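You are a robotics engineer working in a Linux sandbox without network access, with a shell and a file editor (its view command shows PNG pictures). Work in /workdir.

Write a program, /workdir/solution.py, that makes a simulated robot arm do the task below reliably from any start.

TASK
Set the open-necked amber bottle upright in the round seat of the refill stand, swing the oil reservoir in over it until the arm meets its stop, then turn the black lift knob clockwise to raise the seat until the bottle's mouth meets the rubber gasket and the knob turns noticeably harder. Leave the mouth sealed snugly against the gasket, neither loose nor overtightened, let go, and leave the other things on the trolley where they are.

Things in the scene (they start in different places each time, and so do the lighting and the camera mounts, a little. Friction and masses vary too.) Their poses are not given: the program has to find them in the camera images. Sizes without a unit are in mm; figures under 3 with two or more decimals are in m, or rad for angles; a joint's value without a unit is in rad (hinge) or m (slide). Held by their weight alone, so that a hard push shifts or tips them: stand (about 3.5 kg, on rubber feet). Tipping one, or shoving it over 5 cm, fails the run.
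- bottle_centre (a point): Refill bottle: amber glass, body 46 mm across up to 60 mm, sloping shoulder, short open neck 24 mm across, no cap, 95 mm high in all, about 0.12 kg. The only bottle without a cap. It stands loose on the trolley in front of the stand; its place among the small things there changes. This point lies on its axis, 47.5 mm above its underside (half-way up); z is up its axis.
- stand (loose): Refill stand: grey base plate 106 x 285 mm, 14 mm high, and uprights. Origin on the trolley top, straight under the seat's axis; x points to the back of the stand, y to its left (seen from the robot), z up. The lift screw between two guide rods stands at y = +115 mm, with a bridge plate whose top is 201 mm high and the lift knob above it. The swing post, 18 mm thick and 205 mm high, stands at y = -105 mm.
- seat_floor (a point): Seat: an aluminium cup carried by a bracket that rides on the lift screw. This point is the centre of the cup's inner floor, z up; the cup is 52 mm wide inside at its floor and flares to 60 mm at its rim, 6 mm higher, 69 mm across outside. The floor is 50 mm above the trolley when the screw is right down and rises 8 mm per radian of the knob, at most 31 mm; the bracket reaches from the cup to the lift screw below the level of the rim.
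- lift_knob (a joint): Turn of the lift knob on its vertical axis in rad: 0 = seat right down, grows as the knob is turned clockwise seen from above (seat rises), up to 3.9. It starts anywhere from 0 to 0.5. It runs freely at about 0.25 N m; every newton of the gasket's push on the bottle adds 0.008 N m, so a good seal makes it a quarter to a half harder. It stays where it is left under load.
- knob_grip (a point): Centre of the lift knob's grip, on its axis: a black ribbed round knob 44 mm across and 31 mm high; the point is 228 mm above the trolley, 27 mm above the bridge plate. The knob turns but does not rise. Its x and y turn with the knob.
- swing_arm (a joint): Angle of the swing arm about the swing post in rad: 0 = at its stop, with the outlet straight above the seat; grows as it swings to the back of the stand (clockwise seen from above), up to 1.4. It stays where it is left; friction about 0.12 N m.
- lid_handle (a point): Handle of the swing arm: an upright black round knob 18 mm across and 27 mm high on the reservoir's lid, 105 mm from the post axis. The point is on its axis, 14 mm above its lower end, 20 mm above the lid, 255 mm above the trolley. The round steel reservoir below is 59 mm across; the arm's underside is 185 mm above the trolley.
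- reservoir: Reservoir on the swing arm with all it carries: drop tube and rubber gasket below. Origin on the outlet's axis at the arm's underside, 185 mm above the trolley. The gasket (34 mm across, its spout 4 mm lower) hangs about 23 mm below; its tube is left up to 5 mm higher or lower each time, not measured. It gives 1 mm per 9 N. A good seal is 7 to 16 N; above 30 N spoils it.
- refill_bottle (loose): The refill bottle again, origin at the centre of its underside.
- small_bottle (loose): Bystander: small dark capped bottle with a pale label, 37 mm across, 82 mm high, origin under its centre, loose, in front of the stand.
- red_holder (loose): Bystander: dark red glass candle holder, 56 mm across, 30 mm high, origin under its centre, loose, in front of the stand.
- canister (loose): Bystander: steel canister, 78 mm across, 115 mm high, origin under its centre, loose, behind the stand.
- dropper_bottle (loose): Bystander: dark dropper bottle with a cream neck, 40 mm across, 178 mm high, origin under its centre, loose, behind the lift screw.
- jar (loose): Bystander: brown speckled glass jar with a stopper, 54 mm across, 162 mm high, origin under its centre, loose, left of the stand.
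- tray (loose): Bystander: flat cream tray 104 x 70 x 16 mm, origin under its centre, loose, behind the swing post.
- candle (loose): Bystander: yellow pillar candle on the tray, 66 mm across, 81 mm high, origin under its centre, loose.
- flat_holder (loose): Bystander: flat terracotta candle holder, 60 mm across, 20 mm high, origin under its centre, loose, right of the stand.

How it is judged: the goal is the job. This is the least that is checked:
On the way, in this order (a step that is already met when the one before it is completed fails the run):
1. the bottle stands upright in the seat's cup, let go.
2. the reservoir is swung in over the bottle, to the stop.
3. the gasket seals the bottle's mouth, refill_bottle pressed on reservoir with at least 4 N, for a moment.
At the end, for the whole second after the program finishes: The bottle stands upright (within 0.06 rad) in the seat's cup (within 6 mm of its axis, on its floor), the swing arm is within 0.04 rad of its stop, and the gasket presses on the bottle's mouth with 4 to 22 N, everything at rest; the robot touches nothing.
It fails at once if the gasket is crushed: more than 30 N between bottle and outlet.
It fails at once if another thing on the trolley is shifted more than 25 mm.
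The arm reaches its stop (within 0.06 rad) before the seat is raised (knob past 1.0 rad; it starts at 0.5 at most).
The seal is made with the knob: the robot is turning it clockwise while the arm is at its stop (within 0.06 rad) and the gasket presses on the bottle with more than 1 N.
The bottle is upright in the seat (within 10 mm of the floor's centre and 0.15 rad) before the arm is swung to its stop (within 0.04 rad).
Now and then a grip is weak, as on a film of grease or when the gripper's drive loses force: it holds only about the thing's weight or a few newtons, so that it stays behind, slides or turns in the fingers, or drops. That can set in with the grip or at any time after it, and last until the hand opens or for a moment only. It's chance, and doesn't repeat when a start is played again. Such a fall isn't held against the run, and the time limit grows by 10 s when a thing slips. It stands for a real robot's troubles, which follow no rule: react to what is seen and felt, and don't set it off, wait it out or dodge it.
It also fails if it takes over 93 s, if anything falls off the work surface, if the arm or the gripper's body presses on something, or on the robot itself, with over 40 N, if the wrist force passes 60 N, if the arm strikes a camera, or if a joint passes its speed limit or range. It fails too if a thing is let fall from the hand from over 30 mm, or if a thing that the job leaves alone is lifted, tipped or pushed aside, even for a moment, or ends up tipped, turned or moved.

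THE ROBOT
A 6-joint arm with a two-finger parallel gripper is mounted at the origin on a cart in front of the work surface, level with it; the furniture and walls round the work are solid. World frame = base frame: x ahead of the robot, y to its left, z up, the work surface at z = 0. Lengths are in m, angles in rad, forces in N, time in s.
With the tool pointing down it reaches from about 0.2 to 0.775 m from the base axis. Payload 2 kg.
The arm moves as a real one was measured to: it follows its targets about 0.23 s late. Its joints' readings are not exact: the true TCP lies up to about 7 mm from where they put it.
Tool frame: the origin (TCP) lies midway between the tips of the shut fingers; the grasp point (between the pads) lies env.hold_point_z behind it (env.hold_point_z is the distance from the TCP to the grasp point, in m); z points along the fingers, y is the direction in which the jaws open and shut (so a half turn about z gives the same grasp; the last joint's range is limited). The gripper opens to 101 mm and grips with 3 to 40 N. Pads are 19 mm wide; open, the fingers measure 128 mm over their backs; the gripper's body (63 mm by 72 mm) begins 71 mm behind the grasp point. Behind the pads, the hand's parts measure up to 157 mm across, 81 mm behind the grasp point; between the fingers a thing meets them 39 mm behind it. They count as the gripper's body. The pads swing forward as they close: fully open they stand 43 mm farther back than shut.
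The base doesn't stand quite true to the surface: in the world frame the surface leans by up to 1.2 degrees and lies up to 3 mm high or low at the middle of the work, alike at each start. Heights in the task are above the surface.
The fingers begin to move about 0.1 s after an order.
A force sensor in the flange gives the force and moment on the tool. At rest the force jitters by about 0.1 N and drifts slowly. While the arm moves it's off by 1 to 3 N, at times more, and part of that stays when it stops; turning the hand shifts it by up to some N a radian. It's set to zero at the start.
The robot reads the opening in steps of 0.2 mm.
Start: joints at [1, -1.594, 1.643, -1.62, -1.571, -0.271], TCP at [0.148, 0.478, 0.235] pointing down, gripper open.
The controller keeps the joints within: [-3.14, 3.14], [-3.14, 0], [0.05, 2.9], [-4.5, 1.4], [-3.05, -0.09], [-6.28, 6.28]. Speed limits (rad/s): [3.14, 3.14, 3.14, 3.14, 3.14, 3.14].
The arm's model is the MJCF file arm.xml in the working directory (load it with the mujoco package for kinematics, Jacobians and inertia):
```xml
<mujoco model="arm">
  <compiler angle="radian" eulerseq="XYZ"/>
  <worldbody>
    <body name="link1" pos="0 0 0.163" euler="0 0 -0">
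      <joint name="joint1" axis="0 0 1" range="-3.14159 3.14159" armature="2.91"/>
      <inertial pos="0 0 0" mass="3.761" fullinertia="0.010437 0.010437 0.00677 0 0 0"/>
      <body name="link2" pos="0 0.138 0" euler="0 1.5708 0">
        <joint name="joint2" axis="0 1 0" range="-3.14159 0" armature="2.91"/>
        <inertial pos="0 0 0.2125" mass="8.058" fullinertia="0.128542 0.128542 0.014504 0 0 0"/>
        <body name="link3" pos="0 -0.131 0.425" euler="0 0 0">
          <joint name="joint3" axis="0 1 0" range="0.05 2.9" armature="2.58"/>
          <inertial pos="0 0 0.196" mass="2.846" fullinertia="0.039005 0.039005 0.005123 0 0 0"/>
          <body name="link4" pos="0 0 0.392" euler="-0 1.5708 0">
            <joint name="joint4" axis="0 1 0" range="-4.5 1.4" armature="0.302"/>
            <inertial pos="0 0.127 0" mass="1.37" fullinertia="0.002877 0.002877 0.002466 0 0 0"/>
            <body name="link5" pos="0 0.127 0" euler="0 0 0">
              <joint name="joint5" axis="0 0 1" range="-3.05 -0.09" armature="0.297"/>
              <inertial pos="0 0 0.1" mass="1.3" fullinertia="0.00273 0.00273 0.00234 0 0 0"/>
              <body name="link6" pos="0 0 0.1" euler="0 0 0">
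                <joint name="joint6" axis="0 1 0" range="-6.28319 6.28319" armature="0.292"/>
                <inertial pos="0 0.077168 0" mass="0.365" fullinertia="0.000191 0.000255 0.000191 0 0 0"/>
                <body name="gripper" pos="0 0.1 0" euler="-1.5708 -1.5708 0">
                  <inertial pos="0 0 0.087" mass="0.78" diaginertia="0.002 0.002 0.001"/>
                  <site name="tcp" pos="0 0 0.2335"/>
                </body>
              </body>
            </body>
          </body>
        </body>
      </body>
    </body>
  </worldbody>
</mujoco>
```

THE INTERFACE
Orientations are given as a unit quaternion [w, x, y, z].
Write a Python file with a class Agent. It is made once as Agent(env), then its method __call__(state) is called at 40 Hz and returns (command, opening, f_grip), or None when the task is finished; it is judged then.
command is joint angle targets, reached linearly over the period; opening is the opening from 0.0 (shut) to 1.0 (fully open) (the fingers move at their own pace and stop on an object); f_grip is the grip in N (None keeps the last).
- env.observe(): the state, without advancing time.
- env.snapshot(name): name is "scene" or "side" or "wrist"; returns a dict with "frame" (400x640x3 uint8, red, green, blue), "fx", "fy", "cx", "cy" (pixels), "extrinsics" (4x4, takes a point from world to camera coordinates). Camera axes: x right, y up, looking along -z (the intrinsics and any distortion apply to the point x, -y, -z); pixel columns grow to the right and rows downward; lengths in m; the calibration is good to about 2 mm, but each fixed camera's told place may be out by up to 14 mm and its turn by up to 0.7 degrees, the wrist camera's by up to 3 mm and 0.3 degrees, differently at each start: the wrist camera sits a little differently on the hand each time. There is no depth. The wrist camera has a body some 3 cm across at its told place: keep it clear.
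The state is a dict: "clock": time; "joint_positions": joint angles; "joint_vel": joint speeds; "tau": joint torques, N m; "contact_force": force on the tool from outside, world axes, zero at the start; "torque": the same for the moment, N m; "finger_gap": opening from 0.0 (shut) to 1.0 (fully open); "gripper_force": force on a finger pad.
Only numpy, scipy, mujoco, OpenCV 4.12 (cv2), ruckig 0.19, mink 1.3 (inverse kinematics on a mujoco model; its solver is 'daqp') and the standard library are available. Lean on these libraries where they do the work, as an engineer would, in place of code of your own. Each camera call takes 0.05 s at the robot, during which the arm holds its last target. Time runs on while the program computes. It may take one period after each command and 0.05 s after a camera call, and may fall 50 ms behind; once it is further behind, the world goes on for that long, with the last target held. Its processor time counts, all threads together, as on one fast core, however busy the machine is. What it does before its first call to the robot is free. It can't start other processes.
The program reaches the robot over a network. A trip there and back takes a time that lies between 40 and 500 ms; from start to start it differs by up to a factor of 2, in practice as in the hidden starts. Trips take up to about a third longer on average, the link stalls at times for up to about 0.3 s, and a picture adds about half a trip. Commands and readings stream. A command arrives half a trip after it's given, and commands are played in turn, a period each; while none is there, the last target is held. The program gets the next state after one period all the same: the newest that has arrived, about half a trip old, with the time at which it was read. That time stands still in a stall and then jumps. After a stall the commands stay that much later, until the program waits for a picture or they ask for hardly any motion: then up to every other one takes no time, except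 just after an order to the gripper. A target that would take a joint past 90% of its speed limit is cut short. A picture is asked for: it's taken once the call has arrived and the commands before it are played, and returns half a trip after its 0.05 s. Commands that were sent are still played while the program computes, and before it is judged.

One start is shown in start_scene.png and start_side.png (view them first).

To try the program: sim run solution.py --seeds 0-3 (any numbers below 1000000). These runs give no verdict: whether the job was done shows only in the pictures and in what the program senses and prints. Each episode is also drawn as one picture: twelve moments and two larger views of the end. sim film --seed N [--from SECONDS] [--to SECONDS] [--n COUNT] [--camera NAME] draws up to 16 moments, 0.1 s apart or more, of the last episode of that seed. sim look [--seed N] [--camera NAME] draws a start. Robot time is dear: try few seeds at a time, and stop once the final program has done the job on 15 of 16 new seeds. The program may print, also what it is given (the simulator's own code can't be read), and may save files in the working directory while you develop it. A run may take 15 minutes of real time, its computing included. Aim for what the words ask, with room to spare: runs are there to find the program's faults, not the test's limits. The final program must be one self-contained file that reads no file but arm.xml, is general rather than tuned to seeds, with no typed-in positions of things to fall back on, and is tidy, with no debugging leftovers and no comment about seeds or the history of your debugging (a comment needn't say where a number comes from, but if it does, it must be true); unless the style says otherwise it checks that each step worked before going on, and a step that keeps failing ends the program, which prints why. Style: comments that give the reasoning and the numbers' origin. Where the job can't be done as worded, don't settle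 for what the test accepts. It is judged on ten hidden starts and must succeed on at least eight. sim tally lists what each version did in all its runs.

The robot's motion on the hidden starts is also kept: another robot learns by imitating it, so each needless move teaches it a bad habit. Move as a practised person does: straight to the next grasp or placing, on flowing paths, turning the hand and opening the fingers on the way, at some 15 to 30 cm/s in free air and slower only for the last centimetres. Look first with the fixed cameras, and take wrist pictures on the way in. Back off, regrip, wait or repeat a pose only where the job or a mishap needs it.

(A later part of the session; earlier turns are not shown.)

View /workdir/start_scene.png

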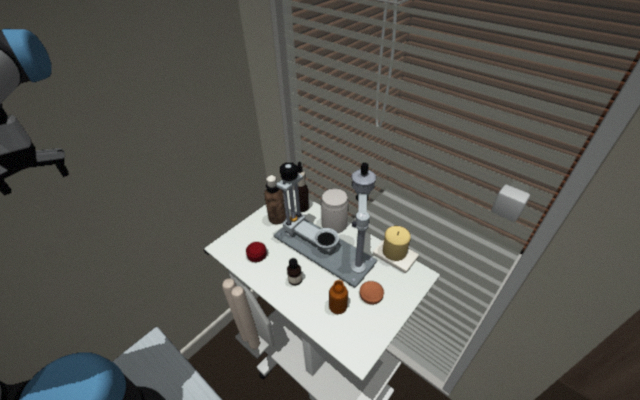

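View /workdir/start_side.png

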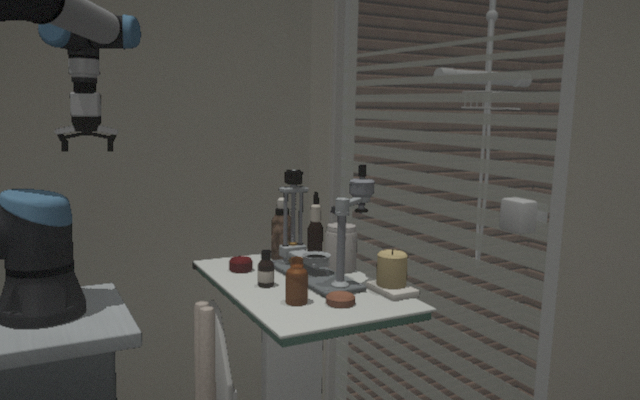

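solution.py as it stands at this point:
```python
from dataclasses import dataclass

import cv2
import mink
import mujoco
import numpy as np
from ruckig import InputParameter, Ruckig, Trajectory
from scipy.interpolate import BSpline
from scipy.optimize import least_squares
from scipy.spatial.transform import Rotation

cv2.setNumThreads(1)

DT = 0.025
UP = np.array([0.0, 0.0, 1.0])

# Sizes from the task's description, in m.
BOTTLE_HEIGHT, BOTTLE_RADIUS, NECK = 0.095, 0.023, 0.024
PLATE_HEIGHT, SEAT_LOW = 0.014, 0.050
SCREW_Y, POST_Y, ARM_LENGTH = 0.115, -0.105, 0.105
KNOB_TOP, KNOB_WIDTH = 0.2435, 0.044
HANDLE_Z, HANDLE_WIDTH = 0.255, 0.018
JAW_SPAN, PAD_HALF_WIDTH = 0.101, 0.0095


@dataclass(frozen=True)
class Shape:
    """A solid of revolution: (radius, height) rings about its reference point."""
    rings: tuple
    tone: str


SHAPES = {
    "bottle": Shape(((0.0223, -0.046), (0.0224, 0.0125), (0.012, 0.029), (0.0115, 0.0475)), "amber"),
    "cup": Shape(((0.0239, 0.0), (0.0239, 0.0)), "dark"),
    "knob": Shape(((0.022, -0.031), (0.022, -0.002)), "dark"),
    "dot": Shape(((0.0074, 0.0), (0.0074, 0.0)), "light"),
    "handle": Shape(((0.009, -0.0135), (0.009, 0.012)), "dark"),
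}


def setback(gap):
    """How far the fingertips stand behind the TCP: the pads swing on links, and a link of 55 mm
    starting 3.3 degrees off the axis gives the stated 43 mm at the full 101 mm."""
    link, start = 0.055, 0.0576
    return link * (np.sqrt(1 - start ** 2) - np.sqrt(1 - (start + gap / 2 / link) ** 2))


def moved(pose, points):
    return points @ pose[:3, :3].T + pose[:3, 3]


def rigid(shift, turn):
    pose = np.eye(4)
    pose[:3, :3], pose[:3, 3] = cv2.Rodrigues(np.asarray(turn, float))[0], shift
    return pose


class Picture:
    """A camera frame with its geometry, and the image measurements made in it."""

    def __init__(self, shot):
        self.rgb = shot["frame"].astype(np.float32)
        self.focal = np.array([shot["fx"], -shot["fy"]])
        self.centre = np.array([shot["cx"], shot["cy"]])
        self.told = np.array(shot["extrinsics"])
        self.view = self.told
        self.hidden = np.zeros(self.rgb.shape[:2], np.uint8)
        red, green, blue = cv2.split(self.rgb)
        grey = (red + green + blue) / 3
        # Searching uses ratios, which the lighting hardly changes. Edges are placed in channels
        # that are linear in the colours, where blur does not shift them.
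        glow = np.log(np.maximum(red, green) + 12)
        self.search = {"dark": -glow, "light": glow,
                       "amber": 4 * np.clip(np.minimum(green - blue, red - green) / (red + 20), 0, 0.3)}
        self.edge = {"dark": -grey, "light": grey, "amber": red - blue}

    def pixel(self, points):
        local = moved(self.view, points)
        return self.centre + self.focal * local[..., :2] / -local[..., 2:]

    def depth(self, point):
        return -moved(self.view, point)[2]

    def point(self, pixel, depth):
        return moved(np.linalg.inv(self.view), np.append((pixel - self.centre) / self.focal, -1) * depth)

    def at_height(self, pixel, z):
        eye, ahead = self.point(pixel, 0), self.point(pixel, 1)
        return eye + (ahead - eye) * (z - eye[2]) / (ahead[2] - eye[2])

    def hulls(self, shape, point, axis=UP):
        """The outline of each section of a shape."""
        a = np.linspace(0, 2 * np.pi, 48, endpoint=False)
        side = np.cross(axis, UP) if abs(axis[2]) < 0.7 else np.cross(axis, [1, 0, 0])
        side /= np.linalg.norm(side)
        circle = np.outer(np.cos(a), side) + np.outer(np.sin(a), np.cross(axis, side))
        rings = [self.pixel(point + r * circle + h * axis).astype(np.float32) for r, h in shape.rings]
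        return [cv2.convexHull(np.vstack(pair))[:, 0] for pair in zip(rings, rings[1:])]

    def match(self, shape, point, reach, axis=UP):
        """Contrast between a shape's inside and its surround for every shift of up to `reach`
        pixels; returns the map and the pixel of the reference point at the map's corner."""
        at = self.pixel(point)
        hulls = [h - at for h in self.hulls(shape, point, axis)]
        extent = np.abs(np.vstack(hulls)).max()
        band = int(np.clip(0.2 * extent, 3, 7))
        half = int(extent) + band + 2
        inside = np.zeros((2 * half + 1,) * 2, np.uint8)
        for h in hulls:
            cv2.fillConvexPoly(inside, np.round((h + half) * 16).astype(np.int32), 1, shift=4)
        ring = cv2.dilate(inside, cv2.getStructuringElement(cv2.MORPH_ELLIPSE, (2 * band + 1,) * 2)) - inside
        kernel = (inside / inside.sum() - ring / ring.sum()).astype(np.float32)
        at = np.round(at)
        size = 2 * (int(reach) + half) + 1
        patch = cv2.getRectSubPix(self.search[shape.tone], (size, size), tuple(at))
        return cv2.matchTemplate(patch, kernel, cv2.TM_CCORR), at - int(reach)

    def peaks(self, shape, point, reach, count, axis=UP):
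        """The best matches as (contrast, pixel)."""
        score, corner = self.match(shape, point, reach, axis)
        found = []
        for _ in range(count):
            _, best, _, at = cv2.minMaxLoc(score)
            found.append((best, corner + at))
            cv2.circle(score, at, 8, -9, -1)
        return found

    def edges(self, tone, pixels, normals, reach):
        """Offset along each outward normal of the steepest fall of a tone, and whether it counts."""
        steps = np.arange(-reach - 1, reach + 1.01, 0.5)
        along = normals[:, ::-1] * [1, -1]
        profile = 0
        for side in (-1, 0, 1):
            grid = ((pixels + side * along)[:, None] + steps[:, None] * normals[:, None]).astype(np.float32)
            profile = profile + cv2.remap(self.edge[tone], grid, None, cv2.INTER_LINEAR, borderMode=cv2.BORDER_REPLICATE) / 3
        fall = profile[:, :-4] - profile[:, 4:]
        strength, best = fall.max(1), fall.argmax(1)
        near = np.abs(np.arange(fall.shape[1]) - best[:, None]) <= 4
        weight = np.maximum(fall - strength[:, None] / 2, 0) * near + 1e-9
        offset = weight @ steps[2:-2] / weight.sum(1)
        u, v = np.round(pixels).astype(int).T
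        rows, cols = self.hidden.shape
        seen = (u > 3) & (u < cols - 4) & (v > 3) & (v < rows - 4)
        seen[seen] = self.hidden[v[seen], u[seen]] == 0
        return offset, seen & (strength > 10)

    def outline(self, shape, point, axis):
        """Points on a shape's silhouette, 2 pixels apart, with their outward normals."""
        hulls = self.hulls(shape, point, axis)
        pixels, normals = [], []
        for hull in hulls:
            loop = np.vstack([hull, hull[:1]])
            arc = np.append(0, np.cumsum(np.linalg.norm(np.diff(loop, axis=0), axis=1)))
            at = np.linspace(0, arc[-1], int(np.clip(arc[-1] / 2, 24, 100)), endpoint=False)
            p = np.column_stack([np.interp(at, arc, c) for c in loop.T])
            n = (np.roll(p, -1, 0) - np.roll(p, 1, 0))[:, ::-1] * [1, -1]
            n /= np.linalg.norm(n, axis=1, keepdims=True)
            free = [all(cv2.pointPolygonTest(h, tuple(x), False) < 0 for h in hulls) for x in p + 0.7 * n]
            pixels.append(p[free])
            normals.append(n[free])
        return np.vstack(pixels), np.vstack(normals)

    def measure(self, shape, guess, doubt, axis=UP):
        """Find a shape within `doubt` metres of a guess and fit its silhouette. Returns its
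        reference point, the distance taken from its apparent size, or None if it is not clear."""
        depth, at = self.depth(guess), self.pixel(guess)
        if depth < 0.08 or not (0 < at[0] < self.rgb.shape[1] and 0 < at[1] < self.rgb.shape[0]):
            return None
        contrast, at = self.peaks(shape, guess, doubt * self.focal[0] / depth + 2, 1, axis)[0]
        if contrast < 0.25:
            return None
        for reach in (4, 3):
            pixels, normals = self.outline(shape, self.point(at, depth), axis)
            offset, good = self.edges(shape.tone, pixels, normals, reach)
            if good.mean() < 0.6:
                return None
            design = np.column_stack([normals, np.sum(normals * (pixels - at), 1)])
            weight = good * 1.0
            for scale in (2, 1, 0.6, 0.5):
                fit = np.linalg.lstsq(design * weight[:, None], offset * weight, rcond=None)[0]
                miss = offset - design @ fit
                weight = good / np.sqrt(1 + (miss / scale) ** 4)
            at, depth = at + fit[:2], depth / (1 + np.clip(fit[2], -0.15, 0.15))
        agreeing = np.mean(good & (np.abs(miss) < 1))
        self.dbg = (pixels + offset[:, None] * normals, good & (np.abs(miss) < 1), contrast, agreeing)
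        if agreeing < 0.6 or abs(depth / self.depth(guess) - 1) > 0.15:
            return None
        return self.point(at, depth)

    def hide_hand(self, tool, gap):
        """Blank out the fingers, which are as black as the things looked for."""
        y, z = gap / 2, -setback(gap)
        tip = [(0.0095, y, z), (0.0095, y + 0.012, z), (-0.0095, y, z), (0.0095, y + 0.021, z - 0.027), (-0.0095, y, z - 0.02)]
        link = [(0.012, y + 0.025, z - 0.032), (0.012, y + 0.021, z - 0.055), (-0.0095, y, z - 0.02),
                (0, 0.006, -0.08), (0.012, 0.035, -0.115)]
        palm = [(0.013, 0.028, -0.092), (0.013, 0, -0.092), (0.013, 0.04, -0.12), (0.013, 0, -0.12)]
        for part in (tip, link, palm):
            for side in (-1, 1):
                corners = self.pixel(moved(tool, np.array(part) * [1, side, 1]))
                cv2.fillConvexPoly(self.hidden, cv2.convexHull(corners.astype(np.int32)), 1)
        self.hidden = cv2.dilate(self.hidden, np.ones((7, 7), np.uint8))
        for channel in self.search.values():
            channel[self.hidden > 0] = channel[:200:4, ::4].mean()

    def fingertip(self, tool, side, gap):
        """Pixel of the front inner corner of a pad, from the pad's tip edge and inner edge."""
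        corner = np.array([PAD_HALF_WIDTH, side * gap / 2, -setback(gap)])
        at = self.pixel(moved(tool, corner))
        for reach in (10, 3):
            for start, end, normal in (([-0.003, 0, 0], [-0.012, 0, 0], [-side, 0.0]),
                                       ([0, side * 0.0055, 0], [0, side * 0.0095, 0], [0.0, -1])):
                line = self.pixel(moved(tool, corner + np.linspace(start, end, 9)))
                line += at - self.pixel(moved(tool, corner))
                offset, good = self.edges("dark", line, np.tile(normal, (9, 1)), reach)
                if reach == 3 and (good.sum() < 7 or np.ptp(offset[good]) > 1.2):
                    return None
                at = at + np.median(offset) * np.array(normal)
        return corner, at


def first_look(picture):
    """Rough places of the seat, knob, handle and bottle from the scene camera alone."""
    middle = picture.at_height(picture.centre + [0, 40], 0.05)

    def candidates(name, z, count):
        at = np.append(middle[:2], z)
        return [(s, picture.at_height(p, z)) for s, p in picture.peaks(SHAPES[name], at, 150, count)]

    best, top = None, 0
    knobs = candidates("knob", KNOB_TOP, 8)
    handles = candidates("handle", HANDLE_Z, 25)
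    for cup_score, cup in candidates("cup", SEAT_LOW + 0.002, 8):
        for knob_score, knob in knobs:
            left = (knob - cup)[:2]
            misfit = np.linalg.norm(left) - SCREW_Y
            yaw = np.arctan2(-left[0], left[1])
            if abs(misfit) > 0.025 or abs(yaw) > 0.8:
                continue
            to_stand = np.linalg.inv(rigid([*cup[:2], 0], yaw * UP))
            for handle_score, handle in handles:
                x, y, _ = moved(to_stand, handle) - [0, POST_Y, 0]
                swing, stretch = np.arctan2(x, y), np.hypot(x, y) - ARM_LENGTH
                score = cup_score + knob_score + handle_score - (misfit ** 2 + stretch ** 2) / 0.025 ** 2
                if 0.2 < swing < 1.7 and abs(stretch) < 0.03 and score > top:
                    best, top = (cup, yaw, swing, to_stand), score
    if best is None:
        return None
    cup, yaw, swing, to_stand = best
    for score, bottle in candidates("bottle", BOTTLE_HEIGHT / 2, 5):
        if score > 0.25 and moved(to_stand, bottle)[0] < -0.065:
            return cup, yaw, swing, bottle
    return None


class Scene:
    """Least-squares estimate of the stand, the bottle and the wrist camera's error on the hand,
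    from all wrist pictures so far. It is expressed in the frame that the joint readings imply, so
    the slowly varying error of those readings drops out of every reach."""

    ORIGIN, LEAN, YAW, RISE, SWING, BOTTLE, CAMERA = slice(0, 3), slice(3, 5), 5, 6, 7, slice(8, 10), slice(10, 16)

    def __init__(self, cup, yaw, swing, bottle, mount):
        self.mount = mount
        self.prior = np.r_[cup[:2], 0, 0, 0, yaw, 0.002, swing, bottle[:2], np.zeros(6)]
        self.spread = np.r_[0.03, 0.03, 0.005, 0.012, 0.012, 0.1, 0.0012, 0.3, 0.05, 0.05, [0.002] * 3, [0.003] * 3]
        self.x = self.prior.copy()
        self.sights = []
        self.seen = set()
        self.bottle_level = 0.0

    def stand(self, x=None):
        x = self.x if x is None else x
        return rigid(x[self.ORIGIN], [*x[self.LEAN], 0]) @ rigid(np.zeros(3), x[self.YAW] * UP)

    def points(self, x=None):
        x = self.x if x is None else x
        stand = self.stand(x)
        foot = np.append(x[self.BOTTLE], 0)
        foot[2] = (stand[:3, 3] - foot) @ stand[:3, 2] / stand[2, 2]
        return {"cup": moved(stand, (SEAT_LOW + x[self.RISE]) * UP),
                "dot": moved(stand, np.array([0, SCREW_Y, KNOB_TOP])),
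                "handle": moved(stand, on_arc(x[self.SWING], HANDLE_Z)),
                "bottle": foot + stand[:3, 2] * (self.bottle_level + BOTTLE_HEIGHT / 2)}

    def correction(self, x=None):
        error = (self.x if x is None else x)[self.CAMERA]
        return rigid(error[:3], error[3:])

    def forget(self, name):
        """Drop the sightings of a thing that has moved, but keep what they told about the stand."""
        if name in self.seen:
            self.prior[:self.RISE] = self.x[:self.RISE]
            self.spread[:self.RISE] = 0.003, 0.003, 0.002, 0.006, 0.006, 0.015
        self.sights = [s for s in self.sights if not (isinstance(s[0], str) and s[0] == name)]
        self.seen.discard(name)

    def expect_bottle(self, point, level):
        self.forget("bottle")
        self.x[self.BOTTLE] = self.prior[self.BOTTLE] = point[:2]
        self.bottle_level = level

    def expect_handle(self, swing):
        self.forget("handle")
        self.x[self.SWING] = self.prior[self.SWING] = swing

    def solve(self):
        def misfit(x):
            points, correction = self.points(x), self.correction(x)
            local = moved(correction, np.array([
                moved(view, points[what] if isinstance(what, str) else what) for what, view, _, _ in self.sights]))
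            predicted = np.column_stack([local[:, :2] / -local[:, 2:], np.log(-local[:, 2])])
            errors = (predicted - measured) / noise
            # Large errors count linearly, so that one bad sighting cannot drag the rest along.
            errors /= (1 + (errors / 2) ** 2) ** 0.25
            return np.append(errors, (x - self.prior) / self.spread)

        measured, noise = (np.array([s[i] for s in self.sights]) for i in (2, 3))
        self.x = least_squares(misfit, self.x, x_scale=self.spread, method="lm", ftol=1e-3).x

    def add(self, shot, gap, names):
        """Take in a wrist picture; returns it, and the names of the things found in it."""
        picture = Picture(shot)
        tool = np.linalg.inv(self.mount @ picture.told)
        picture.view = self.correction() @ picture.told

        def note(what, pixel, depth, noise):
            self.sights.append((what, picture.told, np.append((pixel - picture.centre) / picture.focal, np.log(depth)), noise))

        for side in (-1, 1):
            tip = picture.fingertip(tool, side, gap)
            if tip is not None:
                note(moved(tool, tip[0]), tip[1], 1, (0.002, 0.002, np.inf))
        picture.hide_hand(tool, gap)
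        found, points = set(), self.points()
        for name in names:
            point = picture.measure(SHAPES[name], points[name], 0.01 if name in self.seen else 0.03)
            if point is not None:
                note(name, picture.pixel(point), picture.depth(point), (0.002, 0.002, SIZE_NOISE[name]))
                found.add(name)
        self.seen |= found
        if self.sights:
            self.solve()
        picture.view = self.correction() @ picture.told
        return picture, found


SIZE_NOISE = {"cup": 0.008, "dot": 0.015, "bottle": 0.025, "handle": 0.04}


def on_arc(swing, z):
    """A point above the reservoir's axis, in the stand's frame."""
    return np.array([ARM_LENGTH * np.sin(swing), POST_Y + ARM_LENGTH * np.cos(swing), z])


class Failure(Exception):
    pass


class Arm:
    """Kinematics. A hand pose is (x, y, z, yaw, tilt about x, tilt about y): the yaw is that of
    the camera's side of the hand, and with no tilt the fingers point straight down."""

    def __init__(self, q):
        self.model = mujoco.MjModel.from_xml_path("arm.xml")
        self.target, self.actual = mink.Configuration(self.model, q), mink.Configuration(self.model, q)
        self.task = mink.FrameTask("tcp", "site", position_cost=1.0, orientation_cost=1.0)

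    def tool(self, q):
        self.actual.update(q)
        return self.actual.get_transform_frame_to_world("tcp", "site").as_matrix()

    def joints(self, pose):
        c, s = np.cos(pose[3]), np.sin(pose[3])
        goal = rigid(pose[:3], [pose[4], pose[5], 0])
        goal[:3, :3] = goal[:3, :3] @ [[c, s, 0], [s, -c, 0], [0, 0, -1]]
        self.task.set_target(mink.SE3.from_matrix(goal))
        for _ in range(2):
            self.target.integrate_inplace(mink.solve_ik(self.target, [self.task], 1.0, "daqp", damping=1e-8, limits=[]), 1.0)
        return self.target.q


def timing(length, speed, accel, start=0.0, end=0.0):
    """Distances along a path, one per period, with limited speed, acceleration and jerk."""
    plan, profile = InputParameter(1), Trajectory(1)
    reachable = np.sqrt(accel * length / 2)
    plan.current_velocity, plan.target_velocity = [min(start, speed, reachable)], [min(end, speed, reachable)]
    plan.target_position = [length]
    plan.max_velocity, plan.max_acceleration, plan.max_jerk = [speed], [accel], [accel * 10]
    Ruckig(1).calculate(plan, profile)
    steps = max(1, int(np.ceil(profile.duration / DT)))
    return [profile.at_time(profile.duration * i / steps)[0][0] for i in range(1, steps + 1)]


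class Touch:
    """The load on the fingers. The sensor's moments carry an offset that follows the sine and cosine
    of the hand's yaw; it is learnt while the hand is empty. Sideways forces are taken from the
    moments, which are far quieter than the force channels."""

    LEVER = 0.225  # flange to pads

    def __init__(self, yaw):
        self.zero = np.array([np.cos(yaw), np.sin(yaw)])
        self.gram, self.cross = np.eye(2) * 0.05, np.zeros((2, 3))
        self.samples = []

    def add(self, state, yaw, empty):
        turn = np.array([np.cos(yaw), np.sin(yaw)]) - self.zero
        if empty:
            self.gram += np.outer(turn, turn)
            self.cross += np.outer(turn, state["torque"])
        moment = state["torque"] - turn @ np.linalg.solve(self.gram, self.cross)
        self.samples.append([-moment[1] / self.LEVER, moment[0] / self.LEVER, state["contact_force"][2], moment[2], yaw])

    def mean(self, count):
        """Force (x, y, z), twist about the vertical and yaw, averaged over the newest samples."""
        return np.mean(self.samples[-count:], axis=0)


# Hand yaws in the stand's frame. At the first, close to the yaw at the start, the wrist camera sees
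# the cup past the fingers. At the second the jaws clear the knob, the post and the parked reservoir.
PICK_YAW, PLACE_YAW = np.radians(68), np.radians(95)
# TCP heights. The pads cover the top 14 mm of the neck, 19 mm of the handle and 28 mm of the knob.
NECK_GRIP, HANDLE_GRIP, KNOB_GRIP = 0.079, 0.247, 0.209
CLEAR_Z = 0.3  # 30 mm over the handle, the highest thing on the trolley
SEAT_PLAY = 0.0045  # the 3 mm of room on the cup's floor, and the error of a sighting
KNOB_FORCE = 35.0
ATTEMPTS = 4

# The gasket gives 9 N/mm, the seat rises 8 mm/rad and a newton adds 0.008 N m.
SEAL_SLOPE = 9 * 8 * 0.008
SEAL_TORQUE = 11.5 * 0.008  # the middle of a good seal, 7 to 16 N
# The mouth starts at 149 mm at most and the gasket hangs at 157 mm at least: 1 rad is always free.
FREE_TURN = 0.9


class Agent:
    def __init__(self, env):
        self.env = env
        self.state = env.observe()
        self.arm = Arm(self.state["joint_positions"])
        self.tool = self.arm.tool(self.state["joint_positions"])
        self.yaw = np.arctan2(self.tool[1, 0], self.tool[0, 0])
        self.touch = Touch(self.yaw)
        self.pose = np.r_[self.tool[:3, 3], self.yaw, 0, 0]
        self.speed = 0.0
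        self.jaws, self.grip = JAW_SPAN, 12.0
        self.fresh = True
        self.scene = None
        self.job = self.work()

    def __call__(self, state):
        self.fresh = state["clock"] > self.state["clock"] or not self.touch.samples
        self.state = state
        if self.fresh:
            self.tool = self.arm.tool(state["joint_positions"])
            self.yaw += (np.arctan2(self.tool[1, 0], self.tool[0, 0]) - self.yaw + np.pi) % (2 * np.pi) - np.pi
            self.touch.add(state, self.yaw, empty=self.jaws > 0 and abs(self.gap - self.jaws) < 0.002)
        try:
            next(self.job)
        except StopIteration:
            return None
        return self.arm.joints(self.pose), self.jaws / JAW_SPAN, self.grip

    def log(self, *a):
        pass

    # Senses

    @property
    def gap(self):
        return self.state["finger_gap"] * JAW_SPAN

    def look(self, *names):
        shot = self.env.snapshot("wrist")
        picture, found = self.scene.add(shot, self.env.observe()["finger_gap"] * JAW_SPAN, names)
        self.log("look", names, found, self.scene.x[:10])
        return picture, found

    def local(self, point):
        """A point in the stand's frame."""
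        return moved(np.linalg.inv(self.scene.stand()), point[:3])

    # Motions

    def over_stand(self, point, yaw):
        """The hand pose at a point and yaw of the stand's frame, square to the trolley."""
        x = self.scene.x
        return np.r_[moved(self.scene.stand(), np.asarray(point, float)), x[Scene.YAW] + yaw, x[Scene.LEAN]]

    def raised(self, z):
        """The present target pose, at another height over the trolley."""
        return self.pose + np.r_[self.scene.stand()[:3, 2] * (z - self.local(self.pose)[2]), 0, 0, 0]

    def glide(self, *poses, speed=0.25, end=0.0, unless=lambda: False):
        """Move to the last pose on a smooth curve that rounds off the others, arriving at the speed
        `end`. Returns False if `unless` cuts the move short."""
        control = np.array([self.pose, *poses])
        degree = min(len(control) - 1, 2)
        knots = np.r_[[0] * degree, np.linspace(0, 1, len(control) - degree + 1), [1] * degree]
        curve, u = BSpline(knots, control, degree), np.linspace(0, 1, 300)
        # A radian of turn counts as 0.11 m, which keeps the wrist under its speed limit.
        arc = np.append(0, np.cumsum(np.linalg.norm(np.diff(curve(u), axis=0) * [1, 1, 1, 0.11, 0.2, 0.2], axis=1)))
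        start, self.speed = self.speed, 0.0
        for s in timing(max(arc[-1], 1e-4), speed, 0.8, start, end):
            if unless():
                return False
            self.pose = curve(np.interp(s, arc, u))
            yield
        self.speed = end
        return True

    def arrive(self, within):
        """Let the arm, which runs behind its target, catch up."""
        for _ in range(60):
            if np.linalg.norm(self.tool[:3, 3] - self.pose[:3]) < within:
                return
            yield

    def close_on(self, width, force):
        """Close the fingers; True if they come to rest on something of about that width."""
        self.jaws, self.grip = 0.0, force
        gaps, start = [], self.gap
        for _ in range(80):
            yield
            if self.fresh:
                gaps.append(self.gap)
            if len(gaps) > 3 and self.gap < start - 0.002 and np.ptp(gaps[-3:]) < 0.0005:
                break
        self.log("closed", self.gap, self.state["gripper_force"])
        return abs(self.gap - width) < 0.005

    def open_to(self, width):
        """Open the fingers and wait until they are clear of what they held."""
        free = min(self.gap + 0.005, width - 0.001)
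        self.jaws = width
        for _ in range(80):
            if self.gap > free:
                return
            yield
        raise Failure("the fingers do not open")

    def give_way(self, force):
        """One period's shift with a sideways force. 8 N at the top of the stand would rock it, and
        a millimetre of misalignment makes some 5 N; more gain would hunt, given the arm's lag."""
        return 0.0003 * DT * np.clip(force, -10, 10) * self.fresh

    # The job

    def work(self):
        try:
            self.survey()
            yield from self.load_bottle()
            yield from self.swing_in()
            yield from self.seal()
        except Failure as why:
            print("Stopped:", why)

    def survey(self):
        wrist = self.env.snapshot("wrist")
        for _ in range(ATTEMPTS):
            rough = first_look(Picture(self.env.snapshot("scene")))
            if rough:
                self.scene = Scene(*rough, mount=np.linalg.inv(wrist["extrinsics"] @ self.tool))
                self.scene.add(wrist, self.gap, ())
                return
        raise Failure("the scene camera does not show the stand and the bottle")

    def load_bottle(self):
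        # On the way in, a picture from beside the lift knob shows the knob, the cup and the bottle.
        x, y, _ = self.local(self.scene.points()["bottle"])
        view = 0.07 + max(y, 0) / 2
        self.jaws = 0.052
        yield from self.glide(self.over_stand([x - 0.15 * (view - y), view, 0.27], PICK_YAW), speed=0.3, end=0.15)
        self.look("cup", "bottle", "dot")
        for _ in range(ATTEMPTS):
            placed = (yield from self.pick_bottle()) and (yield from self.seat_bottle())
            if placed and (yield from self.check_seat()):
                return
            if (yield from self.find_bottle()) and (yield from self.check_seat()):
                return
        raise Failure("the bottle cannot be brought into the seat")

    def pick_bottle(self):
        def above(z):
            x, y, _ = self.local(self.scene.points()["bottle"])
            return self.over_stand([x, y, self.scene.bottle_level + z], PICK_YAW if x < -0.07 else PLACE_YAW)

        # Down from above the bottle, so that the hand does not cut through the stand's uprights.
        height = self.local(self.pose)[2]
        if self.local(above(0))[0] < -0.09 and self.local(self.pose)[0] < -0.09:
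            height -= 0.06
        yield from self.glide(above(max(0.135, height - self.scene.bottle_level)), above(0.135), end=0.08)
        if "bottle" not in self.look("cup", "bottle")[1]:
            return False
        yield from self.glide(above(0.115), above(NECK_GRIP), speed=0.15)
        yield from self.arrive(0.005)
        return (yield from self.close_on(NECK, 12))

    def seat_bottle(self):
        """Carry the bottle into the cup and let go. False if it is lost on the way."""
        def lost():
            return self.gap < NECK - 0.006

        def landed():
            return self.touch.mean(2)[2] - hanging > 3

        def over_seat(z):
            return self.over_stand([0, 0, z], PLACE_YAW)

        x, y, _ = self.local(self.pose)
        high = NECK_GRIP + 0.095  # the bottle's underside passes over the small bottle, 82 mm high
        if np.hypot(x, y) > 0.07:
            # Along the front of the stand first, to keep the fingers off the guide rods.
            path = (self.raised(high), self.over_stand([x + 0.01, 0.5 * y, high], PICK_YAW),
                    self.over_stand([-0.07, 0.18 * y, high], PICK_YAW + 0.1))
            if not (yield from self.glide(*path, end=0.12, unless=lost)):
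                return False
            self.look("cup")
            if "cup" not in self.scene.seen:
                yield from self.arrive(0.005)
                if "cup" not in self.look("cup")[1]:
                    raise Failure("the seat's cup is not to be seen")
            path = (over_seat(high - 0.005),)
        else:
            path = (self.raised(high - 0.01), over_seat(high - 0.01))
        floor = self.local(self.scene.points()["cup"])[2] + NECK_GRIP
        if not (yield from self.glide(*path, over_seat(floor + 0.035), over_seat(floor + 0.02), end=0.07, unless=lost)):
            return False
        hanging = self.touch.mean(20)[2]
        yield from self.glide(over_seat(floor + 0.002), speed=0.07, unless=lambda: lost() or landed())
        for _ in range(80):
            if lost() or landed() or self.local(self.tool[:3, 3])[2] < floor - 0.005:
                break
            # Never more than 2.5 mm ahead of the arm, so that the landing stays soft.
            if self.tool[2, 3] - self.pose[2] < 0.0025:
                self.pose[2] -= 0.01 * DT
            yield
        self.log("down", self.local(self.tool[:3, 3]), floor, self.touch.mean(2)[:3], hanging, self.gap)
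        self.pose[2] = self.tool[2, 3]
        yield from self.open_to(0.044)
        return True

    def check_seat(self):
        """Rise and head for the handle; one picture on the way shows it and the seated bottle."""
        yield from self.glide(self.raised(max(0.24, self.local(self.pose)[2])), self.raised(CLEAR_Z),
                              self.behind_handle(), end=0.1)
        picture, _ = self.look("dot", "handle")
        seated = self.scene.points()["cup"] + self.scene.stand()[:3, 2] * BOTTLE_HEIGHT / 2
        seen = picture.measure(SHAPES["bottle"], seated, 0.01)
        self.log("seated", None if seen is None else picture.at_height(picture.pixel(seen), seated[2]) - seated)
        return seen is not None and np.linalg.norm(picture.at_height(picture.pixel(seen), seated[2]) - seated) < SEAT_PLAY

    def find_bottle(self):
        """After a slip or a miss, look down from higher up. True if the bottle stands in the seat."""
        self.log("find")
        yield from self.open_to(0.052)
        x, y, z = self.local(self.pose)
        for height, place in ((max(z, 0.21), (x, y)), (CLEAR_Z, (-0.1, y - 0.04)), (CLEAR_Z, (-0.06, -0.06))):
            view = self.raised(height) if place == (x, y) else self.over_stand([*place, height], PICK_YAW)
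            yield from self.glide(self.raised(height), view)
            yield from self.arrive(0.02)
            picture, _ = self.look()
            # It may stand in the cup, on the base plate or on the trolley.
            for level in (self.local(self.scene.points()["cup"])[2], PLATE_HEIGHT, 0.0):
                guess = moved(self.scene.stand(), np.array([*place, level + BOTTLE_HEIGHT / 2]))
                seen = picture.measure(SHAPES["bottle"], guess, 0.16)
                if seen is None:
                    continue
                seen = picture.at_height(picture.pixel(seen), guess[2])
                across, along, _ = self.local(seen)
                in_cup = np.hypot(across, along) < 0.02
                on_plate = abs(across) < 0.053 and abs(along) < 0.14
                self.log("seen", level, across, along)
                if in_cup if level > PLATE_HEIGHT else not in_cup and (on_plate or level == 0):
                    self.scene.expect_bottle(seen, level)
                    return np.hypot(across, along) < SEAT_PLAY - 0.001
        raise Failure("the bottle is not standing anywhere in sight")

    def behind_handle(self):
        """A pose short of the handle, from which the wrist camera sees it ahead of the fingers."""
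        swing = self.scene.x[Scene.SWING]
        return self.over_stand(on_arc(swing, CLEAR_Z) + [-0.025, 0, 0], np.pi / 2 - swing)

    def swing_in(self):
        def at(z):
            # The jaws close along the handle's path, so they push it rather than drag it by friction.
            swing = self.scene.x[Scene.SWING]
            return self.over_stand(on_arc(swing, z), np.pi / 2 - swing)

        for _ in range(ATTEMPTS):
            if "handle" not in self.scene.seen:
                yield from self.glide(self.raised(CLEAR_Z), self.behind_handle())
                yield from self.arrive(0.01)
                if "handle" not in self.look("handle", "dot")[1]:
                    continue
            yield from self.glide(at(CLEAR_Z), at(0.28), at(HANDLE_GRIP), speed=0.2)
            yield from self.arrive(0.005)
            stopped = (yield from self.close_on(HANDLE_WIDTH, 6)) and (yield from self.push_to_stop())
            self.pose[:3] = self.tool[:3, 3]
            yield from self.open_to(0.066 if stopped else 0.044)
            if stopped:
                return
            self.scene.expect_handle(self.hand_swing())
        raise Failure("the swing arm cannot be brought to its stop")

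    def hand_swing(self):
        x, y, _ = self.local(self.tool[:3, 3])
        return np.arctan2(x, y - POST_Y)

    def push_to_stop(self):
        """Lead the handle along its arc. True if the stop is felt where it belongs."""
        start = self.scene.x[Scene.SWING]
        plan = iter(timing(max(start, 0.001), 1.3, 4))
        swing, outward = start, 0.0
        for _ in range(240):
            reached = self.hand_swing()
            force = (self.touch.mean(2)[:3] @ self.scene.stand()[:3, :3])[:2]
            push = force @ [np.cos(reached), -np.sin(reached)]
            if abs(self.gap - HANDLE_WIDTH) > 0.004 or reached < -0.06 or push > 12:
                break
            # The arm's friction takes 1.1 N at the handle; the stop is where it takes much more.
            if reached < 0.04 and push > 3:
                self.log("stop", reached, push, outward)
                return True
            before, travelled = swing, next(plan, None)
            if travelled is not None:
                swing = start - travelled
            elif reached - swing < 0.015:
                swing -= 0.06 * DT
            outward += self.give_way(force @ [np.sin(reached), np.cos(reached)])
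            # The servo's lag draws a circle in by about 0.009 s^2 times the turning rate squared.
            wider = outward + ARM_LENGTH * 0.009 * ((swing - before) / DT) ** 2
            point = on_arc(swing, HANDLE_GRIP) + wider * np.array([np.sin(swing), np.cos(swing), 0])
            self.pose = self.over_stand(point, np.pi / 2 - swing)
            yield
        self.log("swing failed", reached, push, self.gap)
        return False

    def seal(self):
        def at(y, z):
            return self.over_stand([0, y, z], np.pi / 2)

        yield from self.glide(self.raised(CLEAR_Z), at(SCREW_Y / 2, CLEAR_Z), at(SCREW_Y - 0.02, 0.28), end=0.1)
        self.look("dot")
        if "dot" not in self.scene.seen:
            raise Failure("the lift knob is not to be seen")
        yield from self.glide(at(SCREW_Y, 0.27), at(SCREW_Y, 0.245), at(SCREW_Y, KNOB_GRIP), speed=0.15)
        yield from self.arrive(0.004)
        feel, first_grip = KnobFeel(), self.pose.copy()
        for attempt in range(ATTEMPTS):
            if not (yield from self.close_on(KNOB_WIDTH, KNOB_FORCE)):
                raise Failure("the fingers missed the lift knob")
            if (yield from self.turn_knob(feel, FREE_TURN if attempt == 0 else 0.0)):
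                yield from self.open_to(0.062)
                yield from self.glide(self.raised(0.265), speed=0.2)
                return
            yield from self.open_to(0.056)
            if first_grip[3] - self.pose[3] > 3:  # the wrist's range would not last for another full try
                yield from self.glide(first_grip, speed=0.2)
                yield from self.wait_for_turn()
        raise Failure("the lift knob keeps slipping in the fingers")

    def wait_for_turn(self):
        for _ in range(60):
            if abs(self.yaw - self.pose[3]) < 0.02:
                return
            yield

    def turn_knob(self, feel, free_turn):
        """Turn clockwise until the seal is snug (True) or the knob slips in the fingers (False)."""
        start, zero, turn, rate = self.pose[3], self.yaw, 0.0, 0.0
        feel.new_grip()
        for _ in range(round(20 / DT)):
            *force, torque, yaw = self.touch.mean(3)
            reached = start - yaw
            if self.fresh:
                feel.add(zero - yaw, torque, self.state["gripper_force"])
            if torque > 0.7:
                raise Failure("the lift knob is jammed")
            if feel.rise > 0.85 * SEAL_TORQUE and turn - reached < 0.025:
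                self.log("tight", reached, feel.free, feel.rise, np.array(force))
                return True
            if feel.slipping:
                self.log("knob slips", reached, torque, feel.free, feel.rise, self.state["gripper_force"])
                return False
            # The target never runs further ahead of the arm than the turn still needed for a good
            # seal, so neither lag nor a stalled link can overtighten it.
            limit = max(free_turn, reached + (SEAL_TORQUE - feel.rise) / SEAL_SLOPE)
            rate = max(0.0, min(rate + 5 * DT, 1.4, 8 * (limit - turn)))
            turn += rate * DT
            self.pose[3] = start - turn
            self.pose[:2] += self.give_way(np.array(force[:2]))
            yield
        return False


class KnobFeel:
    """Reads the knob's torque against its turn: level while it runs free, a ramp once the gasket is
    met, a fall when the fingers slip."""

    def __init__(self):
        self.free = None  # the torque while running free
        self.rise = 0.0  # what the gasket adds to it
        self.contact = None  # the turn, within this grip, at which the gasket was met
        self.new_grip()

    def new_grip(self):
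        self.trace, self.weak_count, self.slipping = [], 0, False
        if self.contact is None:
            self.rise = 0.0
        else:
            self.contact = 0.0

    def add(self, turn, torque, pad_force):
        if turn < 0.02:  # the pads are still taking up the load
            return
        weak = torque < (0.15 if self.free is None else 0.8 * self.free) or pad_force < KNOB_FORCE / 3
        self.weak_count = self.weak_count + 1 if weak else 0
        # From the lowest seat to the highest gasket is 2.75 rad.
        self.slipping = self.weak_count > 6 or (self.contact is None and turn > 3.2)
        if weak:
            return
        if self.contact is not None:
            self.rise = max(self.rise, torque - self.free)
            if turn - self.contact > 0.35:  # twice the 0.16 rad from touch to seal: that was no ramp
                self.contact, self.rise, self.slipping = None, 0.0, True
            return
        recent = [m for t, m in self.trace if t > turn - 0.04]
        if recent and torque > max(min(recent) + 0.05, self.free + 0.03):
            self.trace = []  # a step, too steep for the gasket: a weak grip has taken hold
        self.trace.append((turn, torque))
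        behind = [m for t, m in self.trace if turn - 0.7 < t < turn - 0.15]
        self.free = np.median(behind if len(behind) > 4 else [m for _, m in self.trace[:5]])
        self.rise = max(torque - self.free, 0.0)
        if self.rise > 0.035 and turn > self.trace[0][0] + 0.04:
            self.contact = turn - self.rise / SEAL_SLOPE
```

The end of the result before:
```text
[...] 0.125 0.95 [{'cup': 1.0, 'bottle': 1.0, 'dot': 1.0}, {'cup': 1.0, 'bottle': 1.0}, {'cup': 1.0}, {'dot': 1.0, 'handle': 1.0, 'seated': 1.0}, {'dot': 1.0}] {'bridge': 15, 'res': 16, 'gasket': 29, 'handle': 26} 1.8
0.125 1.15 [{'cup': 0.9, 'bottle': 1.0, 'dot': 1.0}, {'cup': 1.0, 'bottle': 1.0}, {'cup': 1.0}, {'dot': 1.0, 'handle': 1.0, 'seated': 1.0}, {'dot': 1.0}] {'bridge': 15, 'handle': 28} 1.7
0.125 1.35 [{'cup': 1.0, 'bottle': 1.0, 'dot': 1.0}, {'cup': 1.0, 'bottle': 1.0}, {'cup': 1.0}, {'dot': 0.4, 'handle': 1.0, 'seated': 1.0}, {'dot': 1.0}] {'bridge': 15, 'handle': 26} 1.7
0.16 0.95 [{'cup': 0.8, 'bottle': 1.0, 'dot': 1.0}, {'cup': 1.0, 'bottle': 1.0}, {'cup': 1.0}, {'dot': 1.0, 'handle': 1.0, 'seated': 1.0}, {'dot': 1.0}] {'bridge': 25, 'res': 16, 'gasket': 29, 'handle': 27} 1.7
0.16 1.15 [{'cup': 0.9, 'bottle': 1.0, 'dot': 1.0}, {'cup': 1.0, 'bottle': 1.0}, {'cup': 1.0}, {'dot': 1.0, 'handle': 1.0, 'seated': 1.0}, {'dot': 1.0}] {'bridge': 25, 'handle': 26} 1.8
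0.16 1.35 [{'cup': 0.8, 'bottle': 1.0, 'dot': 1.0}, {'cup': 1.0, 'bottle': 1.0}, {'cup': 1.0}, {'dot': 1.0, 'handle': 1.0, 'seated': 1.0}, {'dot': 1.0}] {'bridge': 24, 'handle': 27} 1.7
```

```bash
cd /workdir; python - <<'E'
s=open('ctl.py').read()
s=s.replace('''        view = 0.07 + max(y, 0) / 2
''','').replace("[x - 0.15 * (view - y), view, 0.27]","[x + 0.01, 0.075 + max(y, 0) / 2.5, 0.275]")
s=s.replace("swing, bottle[:2], np.zeros(6)]","swing, (bottle - cup)[:2], np.zeros(6)]").replace("0.3, 0.05, 0.05,","0.3, 0.02, 0.02,")
s=s.replace("foot = np.append(x[self.BOTTLE], 0)","foot = x[self.ORIGIN] + np.append(x[self.BOTTLE], 0)").replace("self.prior[self.BOTTLE] = point[:2]","self.prior[self.BOTTLE] = (point - self.x[self.ORIGIN])[:2]")
open('ctl.py','w').write(s)
E
cat per.py ctl.py > solution.py; python geo.py | cut -c1-90;  cat solution.py tail.py > dev.py; sim run dev.py --seeds 3,5,7,9
```

```text
-0.16 0.95 [{'cup': 1.0, 'bottle': 0.0, 'dot': 1.0}, {'cup': 0.0, 'bottle': 1.0}, {'cup': 
-0.16 1.15 [{'cup': 1.0, 'bottle': 0.0, 'dot': 1.0}, {'cup': 0.0, 'bottle': 1.0}, {'cup': 
-0.16 1.35 [{'cup': 1.0, 'bottle': 0.0, 'dot': 1.0}, {'cup': 0.0, 'bottle': 1.0}, {'cup': 
-0.02 0.95 [{'cup': 1.0, 'bottle': 1.0, 'dot': 1.0}, {'cup': 1.0, 'bottle': 1.0}, {'cup': 
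-0.02 1.15 [{'cup': 1.0, 'bottle': 0.7, 'dot': 1.0}, {'cup': 1.0, 'bottle': 1.0}, {'cup': 
-0.02 1.35 [{'cup': 1.0, 'bottle': 0.6, 'dot': 1.0}, {'cup': 1.0, 'bottle': 1.0}, {'cup': 
0.025 0.95 [{'cup': 1.0, 'bottle': 0.8, 'dot': 1.0}, {'cup': 1.0, 'bottle': 1.0}, {'cup': 
0.025 1.15 [{'cup': 1.0, 'bottle': 0.9, 'dot': 1.0}, {'cup': 1.0, 'bottle': 1.0}, {'cup': 
0.025 1.35 [{'cup': 1.0, 'bottle': 1.0, 'dot': 1.0}, {'cup': 1.0, 'bottle': 1.0}, {'cup': 
0.125 0.95 [{'cup': 1.0, 'bottle': 1.0, 'dot': 1.0}, {'cup': 1.0, 'bottle': 1.0}, {'cup': 
0.125 1.15 [{'cup': 0.9, 'bottle': 1.0, 'dot': 1.0}, {'cup': 1.0, 'bottle': 1.0}, {'cup': 
0.125 1.35 [{'cup': 1.0, 'bottle': 1.0, 'dot': 1.0}, {'cup': 1.0, 'bottle': 1.0}, {'cup': 
0.16 0.95 [{'cup': 0.8, 'bottle': 1.0, 'dot': 1.0}, {'cup': 1.0, 'bottle': 1.0}, {'cup': 1
0.16 1.15 [{'cup': 0.9, 'bottle': 1.0, 'dot': 1.0}, {'cup': 1.0, 'bottle': 1.0}, {'cup': 1
0.16 1.35 [{'cup': 0.7, 'bottle': 1.0, 'dot': 1.0}, {'cup': 1.0, 'bottle': 1.0}, {'cup': 1
seed 3: ran (25.0 s)
  peaks (forces smoothed over 0.04 s; joint_speed as a share of its limit): {'wrist_N': 12.48, 'joint_speed': 0.54}
  printed:
    key 58672
    2.10 look ('cup', 'bottle', 'dot') {'dot', 'bottle', 'cup'} [ 0.5559 -0.0226 -0.001   0.0094  0.0014  0.0166  0.0016  1.2672 -0.1258  0.1439]
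    2.96 look ('cup', 'bottle') {'bottle', 'cup'} [ 0.5558 -0.0214 -0.0002  0.0111  0.0011  0.0212  0.0017  1.2672 -0.1255  0.1433]
    4.28 closed 0.0231 12.0726
    5.41 look ('cup',) {'cup'} [ 0.5554 -0.0206  0.0007  0.0117  0.0011  0.0223  0.0019  1.2672 -0.1251  0.1425]
    7.24 down [ 0.     -0.      0.1304] 0.1309 [-0.899   0.2379  2.8722] -1.505 0.0231
    9.08 look ('dot', 'handle') {'dot', 'handle'} [ 0.5555 -0.0207  0.0002  0.0124 -0.0025  0.0146  0.002   1.1817 -0.1251  0.1425]
    9.08 seated [-0.0002  0.0005  0.    ]
    10.52 closed 0.0174 7.9465
    12.72 stop -0.0043 3.2113 0.0004
    13.79 look ('dot',) {'dot'} [ 0.5554 -0.0207  0.0002  0.0118 -0.0026  0.0151  0.002   1.1836 -0.1251  0.1425]
    15.28 closed 0.043 32.712
    22.56 tight 2.335 0.2867 0.079 [0.5867 0.4296 3.9271]
seed 5: ran (24.11 s)
  peaks (forces smoothed over 0.04 s; joint_speed as a share of its limit): {'wrist_N': 12.19, 'joint_speed': 0.53}
  printed:
    key 96486
    2.41 look ('cup', 'bottle', 'dot') {'bottle', 'cup', 'dot'} [ 0.5784  0.0112 -0.0012  0.0078 -0.0023 -0.0615  0.0017  1.0365 -0.1274  0.029 ]
    3.40 look ('cup', 'bottle') {'bottle', 'cup'} [ 0.5778  0.013   0.0004  0.0114 -0.0032 -0.0566  0.002   1.0365 -0.1269  0.0277]
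    4.84 closed 0.0228 10.9748
    5.73 look ('cup',) {'cup'} [ 0.5775  0.0134  0.0009  0.0119 -0.0032 -0.0557  0.002   1.0365 -0.1267  0.0273]
    7.47 down [-0.0001 -0.      0.1317] 0.131 [-0.5944 -0.7947  1.3745] -1.6667 0.0228
    9.21 look ('dot', 'handle') {'handle', 'dot'} [ 0.5775  0.0134  0.0007  0.0121 -0.0032 -0.0561  0.0021  1.0251 -0.1267  0.0273]
    9.21 seated [-0.0009  0.0001 -0.    ]
    10.68 closed 0.0174 7.9864
    12.73 stop -0.0052 3.1146 0.0005
    13.80 look ('dot',) {'dot'} [ 0.5774  0.0134  0.0005  0.0115 -0.0033 -0.0559  0.0021  1.0267 -0.1267  0.0273]
    15.42 closed 0.043 32.6827
    16.24 knob slips 0.4095 0.3761 0.3047 0.0 32.7973
    17.02 closed 0.043 32.7046
    19.39 knob slips 0.6145 0.2103 0.2989 0.0 32.6218
    20.16 closed 0.043 33.0217
    21.77 tight 0.3232 0.2435 0.0848 [0.5701 1.0686 2.6687]
seed 7: ran (23.15 s)
  peaks (forces smoothed over 0.04 s; joint_speed as a share of its limit): {'wrist_N': 12.32, 'joint_speed': 0.53}
  printed:
    key 58137
    2.02 look ('cup', 'bottle', 'dot') {'bottle', 'cup', 'dot'} [ 0.5733  0.0172  0.0003  0.0092 -0.001  -0.0686  0.0015  1.3659 -0.116   0.1474]
    3.01 look ('cup', 'bottle') {'bottle', 'cup'} [ 0.5728  0.0186  0.0008  0.0117 -0.0007 -0.0664  0.0016  1.3659 -0.1159  0.147 ]
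    4.40 closed 0.0225 11.5628
    5.50 look ('cup',) {'cup'} [ 0.5723  0.0193  0.0013  0.0125 -0.0009 -0.067   0.0017  1.3659 -0.1155  0.1464]
    7.42 down [-0.     -0.      0.1298] 0.1307 [-0.7489  0.0594  2.9321] -1.2394 0.0225
    9.32 look ('dot', 'handle') {'dot', 'handle'} [ 0.5721  0.0191  0.0007  0.014  -0.0034 -0.0727  0.0018  1.2368 -0.1153  0.1468]
    9.32 seated [ 0.0001  0.0011 -0.    ]
    10.74 closed 0.0174 8.1024
    13.22 stop -0.0048 3.5552 0.0007
    14.28 look ('dot',) {'dot'} [ 0.5719  0.0192  0.0006  0.0131 -0.0034 -0.0716  0.0017  1.2399 -0.1153  0.1467]
    15.83 closed 0.043 32.7111
    20.81 tight 2.1969 0.2836 0.0814 [0.8152 0.8617 4.0878]
seed 9: ran (21.2 s)
  peaks (forces smoothed over 0.04 s; joint_speed as a share of its limit): {'wrist_N': 11.16, 'joint_speed': 0.54}
  printed:
    key 78520
    2.27 look ('cup', 'bottle', 'dot') {'cup', 'dot'} [ 0.5802 -0.0181  0.0012  0.0119 -0.0002  0.0706  0.0015  1.2576 -0.1143 -0.1326]
    3.68 look ('cup', 'bottle') {'bottle'} [ 0.5802 -0.0183  0.0013  0.0119 -0.0022  0.0669  0.0015  1.2576 -0.1122 -0.1304]
    5.08 closed 0.0231 11.0548
    6.12 look ('cup',) {'cup'} [ 0.5791 -0.0164  0.0025  0.0163 -0.0018  0.0675  0.0016  1.2576 -0.1112 -0.1321]
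    7.77 down [-0.0001  0.      0.1318] 0.1306 [ 0.3604 -0.3988  0.712 ] -2.4355 0.0231
    9.61 look ('dot', 'handle') {'handle', 'dot'} [ 0.5794 -0.0166 -0.      0.0181 -0.0017  0.058   0.0023  1.2153 -0.1116 -0.1321]
    9.61 seated [ 0.0002  0.0006 -0.    ]
    10.97 closed 0.0174 8.6264
    13.25 stop -0.0093 3.4628 0.0007
    14.29 look ('dot',) {'dot'} [ 0.5789 -0.0168  0.0001  0.0154 -0.0015  0.0595  0.0021  1.2204 -0.1114 -0.132 ]
    15.82 closed 0.043 32.2951
    18.87 tight 1.4362 0.3019 0.0808 [-0.0928  0.8012  4.5646]
seed 3 drawn, picture: /workdir/pics/film_32_3.png
seed 5 drawn, picture: /workdir/pics/film_32_5.png
seed 7 drawn, picture: /workdir/pics/film_32_7.png
seed 9 drawn, picture: /workdir/pics/film_32_9.png
4 run
```

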